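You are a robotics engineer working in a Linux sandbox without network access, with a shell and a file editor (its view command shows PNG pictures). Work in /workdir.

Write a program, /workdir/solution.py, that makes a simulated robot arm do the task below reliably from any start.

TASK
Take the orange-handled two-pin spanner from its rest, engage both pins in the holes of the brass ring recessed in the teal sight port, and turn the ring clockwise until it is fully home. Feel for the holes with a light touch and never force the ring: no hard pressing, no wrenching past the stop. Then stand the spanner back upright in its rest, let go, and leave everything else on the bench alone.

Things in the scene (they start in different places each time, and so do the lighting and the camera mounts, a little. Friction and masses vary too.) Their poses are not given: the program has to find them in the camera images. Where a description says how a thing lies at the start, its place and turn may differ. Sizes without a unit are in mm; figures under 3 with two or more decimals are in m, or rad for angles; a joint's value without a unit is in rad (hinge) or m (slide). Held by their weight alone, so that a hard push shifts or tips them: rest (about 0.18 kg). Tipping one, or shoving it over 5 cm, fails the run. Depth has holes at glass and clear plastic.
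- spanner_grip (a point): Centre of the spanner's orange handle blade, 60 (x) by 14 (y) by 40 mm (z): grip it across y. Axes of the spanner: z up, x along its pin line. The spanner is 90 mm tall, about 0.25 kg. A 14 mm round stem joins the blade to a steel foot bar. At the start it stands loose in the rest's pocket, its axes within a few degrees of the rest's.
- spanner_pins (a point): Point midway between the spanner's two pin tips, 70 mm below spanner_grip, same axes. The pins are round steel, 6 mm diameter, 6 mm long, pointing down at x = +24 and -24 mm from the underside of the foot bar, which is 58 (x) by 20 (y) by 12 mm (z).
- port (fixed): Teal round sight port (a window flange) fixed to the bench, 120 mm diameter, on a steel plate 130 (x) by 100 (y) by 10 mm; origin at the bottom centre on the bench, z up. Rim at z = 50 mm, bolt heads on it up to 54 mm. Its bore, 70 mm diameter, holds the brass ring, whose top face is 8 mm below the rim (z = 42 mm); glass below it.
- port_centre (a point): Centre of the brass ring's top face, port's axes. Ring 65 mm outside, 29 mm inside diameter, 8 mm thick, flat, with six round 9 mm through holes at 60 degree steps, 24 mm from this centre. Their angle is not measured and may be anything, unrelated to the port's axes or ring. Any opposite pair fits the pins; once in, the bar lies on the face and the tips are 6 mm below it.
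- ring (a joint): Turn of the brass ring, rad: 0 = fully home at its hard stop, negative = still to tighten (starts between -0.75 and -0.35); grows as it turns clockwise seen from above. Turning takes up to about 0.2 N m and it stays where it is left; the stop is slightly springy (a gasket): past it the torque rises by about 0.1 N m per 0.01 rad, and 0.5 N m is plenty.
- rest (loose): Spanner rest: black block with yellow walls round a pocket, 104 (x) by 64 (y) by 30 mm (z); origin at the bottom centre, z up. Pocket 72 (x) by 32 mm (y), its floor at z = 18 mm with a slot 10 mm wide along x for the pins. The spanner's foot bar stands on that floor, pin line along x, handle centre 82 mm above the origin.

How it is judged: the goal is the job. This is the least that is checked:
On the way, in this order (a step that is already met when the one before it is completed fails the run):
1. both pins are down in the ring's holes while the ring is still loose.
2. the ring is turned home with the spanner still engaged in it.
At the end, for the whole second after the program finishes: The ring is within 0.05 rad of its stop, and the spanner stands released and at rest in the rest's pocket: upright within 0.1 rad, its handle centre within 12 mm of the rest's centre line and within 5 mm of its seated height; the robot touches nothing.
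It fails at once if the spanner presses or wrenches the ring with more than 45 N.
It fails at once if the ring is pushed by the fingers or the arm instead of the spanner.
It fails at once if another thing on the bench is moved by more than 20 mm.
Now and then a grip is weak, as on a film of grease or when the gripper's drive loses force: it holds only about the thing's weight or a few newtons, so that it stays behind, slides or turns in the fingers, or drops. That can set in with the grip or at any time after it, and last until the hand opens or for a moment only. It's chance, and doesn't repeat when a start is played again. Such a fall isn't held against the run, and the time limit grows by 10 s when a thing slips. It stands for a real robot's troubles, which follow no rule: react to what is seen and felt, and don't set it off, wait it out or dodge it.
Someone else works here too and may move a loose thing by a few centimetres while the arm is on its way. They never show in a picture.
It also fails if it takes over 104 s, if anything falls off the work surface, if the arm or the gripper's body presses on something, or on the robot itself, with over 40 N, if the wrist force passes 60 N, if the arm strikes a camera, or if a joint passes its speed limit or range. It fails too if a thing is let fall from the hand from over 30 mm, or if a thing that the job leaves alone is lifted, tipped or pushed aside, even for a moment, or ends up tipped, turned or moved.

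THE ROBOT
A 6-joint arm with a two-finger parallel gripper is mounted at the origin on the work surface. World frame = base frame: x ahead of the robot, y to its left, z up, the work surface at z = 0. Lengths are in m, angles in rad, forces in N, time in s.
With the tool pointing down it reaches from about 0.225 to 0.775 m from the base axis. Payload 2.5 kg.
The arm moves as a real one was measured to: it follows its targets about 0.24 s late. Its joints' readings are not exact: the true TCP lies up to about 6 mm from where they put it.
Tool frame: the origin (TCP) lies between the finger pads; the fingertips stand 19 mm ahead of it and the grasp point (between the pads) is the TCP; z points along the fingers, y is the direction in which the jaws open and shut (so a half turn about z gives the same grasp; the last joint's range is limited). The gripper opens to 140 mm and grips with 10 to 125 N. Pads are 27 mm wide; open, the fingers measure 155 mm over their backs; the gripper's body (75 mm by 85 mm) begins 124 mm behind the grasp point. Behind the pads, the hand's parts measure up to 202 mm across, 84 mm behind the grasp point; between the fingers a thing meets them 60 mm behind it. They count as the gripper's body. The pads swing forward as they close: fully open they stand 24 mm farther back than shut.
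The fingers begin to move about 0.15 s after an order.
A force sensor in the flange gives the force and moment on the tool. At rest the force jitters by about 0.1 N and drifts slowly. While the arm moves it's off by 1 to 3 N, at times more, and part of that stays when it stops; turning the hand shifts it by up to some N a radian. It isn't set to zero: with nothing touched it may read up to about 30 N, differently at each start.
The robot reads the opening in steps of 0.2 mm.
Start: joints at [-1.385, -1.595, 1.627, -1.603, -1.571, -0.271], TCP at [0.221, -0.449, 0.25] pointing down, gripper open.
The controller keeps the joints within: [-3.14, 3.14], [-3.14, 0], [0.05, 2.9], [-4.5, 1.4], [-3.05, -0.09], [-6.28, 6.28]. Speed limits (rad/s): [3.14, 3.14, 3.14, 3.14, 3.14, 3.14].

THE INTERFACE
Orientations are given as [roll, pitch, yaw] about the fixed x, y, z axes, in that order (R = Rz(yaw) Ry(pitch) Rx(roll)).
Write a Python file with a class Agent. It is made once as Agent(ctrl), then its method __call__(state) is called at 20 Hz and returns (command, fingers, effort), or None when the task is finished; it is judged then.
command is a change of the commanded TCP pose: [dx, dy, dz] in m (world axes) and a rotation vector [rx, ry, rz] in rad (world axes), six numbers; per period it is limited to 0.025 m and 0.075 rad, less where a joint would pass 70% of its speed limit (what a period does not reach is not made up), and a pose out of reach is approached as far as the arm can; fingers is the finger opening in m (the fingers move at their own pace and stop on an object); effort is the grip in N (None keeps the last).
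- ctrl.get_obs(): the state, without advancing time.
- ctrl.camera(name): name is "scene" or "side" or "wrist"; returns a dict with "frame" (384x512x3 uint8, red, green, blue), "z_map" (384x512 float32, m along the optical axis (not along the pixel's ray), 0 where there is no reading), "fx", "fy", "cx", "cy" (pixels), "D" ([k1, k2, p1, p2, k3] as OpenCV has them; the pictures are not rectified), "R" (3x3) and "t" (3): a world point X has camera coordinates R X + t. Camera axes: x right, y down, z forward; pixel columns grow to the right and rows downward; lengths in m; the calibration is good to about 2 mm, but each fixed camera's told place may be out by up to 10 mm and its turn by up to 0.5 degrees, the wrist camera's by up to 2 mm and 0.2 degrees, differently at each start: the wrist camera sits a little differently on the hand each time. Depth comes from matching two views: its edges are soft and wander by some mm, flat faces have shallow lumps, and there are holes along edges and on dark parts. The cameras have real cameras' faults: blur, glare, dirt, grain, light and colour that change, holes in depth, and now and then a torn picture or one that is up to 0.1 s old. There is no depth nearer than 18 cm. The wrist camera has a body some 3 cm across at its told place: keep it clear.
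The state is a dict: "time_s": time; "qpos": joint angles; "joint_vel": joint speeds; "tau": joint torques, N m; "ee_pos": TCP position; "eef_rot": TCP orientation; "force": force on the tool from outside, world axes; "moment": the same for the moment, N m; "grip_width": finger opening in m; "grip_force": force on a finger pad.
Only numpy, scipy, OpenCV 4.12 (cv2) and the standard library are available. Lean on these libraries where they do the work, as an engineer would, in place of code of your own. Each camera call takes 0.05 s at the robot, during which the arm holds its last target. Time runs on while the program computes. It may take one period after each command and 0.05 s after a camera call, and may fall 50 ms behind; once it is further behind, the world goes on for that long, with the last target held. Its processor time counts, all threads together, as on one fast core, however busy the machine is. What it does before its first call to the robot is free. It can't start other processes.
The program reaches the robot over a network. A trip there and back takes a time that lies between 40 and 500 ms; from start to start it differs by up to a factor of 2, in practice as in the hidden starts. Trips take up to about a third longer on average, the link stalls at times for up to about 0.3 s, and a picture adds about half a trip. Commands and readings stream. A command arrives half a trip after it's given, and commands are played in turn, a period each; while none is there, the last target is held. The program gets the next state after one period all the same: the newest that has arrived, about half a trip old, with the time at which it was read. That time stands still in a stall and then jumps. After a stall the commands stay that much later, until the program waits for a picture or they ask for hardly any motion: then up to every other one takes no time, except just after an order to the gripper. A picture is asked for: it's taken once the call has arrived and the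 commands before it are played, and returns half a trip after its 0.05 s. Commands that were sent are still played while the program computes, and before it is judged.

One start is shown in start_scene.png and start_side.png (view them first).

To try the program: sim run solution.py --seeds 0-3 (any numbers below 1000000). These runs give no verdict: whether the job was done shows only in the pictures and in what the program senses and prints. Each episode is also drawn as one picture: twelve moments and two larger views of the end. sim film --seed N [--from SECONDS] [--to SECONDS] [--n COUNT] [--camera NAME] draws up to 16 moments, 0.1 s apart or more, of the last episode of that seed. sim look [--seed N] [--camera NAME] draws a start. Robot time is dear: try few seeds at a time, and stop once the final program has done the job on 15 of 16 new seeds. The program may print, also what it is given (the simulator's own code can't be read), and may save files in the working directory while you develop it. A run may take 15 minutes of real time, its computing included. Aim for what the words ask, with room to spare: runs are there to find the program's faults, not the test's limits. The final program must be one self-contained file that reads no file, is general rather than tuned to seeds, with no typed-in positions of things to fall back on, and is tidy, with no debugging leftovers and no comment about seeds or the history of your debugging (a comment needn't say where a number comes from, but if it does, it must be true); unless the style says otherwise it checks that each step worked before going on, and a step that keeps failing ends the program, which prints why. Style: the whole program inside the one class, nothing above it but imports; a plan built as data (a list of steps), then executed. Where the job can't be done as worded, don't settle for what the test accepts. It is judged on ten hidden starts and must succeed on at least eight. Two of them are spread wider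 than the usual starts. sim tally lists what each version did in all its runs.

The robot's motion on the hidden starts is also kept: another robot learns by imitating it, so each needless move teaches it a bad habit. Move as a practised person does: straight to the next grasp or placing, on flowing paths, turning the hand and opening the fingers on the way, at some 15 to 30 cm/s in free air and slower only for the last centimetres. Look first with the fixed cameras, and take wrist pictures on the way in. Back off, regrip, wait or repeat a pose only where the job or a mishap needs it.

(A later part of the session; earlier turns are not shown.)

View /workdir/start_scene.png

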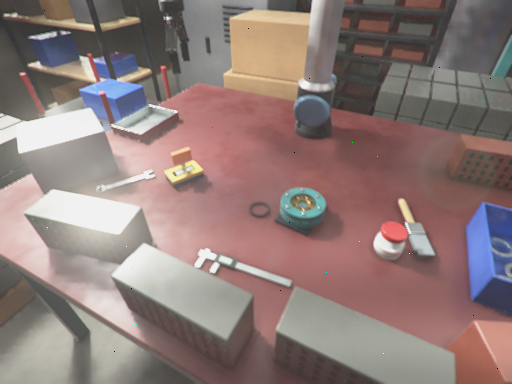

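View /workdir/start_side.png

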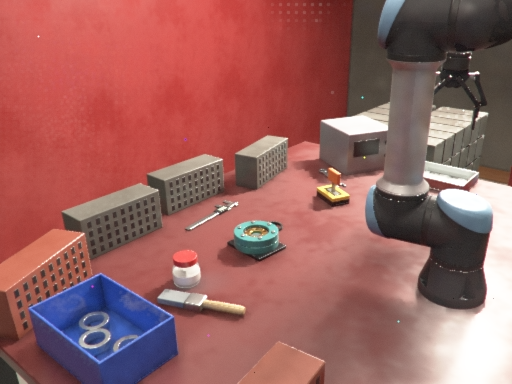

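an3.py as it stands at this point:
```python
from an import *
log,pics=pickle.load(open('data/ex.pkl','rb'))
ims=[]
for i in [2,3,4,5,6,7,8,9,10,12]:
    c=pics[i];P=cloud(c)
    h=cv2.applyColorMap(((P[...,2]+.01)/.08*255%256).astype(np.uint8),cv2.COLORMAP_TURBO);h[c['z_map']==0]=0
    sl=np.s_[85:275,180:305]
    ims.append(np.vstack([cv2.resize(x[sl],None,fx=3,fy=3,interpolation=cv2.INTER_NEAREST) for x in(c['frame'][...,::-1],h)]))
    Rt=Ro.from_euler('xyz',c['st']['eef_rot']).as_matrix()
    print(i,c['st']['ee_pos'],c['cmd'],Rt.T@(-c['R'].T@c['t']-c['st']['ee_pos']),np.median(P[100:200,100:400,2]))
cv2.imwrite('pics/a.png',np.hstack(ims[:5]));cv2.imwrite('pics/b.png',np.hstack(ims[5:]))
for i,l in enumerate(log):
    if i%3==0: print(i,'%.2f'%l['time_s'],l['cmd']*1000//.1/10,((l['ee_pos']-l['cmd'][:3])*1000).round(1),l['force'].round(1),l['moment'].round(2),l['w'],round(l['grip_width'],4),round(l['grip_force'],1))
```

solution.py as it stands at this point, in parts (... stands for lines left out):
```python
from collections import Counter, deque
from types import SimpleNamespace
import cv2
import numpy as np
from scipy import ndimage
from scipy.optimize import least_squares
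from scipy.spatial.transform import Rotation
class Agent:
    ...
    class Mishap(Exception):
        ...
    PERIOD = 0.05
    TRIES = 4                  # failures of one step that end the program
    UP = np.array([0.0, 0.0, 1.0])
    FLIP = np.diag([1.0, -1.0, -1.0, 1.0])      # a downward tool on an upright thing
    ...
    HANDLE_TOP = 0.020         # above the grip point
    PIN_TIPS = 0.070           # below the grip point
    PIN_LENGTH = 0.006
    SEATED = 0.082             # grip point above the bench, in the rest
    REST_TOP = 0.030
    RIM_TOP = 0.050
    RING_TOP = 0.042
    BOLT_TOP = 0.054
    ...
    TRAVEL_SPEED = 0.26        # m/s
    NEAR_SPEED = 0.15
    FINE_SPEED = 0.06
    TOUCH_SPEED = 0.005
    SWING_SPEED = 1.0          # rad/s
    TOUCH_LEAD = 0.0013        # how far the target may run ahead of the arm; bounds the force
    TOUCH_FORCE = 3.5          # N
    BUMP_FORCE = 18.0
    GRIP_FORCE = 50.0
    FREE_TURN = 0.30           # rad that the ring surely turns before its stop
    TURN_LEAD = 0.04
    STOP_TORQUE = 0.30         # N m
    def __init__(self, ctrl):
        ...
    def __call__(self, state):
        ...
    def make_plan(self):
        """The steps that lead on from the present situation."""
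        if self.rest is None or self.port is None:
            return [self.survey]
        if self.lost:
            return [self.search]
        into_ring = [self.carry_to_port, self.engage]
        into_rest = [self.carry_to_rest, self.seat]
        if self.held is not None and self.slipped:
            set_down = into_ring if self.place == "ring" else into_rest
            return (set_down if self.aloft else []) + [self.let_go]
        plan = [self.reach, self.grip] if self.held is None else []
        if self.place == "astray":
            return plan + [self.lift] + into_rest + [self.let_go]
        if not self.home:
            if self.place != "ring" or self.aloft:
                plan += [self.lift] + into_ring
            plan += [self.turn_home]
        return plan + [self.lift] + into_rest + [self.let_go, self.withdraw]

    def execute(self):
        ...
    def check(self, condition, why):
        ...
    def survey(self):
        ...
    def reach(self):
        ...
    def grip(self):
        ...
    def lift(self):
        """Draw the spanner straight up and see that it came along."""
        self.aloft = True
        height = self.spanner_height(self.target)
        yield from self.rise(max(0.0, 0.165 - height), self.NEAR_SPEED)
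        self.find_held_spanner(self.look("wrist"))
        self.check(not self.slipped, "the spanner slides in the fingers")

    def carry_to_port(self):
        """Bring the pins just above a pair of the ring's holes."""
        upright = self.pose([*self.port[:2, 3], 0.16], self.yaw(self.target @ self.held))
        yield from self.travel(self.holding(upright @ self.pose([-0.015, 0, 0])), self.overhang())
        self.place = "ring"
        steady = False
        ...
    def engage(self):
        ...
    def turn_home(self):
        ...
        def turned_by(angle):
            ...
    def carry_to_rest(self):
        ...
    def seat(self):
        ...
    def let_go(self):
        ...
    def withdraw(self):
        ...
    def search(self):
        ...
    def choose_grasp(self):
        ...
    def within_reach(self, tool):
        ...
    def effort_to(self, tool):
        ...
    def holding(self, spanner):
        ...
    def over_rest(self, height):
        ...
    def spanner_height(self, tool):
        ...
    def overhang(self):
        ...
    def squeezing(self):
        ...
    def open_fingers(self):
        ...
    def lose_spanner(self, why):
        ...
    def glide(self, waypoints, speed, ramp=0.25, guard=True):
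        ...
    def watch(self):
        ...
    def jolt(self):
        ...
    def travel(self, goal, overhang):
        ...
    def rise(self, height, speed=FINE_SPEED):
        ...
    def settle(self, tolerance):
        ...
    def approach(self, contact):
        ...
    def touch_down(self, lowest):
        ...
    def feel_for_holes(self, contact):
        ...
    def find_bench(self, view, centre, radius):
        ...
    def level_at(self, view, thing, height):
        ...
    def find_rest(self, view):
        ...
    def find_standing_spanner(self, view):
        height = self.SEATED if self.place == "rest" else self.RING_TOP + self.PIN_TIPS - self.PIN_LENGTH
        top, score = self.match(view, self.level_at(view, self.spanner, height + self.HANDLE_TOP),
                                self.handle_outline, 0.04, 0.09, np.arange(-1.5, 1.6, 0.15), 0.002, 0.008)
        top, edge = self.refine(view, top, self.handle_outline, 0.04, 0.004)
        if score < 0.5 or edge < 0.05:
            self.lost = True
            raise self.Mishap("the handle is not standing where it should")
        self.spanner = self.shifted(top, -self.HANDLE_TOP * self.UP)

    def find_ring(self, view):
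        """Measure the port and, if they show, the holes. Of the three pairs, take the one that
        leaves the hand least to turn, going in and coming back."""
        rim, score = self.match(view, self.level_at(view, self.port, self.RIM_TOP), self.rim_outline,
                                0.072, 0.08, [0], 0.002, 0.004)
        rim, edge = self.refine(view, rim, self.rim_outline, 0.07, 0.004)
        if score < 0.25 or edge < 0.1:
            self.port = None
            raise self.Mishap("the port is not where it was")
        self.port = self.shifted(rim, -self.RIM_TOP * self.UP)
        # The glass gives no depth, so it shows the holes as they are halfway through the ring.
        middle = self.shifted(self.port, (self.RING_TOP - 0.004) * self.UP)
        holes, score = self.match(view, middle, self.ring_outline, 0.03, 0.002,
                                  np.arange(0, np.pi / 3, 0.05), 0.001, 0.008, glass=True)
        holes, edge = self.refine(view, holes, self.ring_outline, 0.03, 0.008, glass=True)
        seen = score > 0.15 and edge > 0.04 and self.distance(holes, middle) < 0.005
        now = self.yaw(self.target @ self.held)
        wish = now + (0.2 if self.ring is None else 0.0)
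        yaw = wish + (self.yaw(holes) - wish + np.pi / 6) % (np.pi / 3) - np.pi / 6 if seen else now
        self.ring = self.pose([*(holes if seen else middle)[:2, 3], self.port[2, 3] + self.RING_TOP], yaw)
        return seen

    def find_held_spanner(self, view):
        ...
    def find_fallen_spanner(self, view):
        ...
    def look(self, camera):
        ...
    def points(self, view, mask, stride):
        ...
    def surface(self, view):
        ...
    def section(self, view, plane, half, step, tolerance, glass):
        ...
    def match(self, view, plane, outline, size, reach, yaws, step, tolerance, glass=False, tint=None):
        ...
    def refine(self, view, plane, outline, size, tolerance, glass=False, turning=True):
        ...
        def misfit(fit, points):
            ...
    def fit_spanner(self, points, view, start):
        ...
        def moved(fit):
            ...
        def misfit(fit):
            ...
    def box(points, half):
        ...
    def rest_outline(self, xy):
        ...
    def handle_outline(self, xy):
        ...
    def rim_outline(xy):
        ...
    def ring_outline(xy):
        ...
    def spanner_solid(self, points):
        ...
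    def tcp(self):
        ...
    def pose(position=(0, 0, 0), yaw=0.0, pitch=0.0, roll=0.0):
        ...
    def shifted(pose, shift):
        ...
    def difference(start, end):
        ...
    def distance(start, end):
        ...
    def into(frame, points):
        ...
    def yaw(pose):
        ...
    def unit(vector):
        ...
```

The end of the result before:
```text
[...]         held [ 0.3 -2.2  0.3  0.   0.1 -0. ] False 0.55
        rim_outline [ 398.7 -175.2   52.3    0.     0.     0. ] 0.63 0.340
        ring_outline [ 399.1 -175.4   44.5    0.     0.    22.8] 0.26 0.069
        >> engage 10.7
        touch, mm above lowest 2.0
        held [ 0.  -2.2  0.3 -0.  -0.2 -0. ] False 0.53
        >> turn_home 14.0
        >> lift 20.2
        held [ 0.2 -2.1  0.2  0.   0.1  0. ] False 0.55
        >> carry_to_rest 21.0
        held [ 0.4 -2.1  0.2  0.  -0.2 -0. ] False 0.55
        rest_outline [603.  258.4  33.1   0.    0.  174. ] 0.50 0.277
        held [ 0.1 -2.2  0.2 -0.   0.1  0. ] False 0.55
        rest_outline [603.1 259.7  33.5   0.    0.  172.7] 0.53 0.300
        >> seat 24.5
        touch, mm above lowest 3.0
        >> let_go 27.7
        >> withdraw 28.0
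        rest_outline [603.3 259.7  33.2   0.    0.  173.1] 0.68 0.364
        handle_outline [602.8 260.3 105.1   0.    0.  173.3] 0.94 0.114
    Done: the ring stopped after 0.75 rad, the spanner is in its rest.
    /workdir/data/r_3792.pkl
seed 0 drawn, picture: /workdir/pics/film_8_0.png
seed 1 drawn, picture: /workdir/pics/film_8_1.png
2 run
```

View /workdir/pics/film_8_1.png

```bash
cd /workdir; cat > tr.py <<'E'
import pickle,sys,numpy as np,cv2
from scipy.spatial.transform import Rotation as Ro
rows=[]
for f in sys.argv[1:]:
    log,pics,m=pickle.load(open(f,'rb'))
    t=np.array([l['time_s'] for l in log]);p=np.array([l['ee_pos'] for l in log]);yaw=np.unwrap([l['eef_rot'][2] for l in log])
    F=np.array([l['force'] for l in log]);M=np.array([l['moment'] for l in log])
    v=np.r_[0,np.linalg.norm(np.diff(p,axis=0),axis=1)/np.maximum(np.diff(t),.02)]
    W=1800;X=(t/max(32,t[-1])*(W-60)+50).astype(int)
    def panel(ys,name):
        im=np.full((130,W,3),255,np.uint8);lo=min(y.min() for y in ys);hi=max(y.max() for y in ys)+1e-9
        for i in range(1,len(log)):
            if log[i]['step']!=log[i-1]['step']: cv2.line(im,(X[i],0),(X[i],130),(200,200,200));cv2.putText(im,log[i]['step'],(X[i],10),0,.35,(0,0,0))
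        for y,c in zip(ys,[(0,0,200),(0,150,0),(200,0,0)]): cv2.polylines(im,[np.c_[X,125-(y-lo)/(hi-lo)*110].astype(np.int32)],False,c)
        cv2.putText(im,'%.2f'%hi,(0,20),0,.4,0);cv2.putText(im,'%.2f'%lo,(0,125),0,.4,0);cv2.putText(im,name,(0,70),0,.4,0);return im
    rows+=[panel([v],'v'),panel([p[:,2]],'z'),panel([yaw],'yaw'),panel(list((F-F[0]).T),'F'),panel([M[:,2]],'Mz'),panel([np.array([l['grip_force'] for l in log])],'grip')]
cv2.imwrite('pics/a.png',np.vstack(rows))
E
python3 tr.py data/r_3789.pkl data/r_3792.pkl
cat > ov.py <<'E'
import pickle,sys,numpy as np,cv2
rows=[]
for f in sys.argv[1:]:
    log,pics,m=pickle.load(open(f,'rb'));row=[]
    for c in [c for c in pics if c['step'] in('grip','carry_to_port','engage')][:4]:
        K=np.array([[c['fx'],0,c['cx']],[0,c['fy'],c['cy']],[0,0,1]]);S=5;u0,v0=198,150
        im=cv2.resize(c['frame'][v0:v0+125,u0:u0+90,::-1],None,fx=S,fy=S,interpolation=cv2.INTER_CUBIC)
        def dr(T,P,col):
            P=np.array(P,float)/1000@T[:3,:3].T+T[:3,3];uv=cv2.projectPoints(P@c['R'].T+c['t'],np.zeros(3),np.zeros(3),K,c['D'])[0][:,0]
            cv2.polylines(im,[(((uv-[u0,v0])+.5)*S-.5).round().astype(np.int32)],True,col)
        for n,T in c.get('fits',[]):
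            if n=='handle_outline':
                dr(T,[[30,7,0],[30,-7,0],[-30,-7,0],[-30,7,0]],(255,0,0));dr(T,[[29,10,-72],[29,-10,-72],[-29,-10,-72],[-29,10,-72]],(0,160,0))
            if n=='ring_outline':
                a=np.linspace(0,6.28,40)
                for k in range(6): dr(T,np.c_[24*np.cos(k*np.pi/3)+4.5*np.cos(a),24*np.sin(k*np.pi/3)+4.5*np.sin(a),a*0+4],(0,0,255))
                dr(T,np.c_[32.5*np.cos(a),32.5*np.sin(a),a*0+4],(0,0,255))
        row.append(im)
    while len(row)<4: row.append(row[0]*0)
    rows.append(np.hstack(row))
cv2.imwrite('pics/b.png',np.vstack(rows))
E
python3 ov.py data/r_3789.pkl data/r_3792.pkl
```

View /workdir/pics/a.png

View /workdir/pics/b.png

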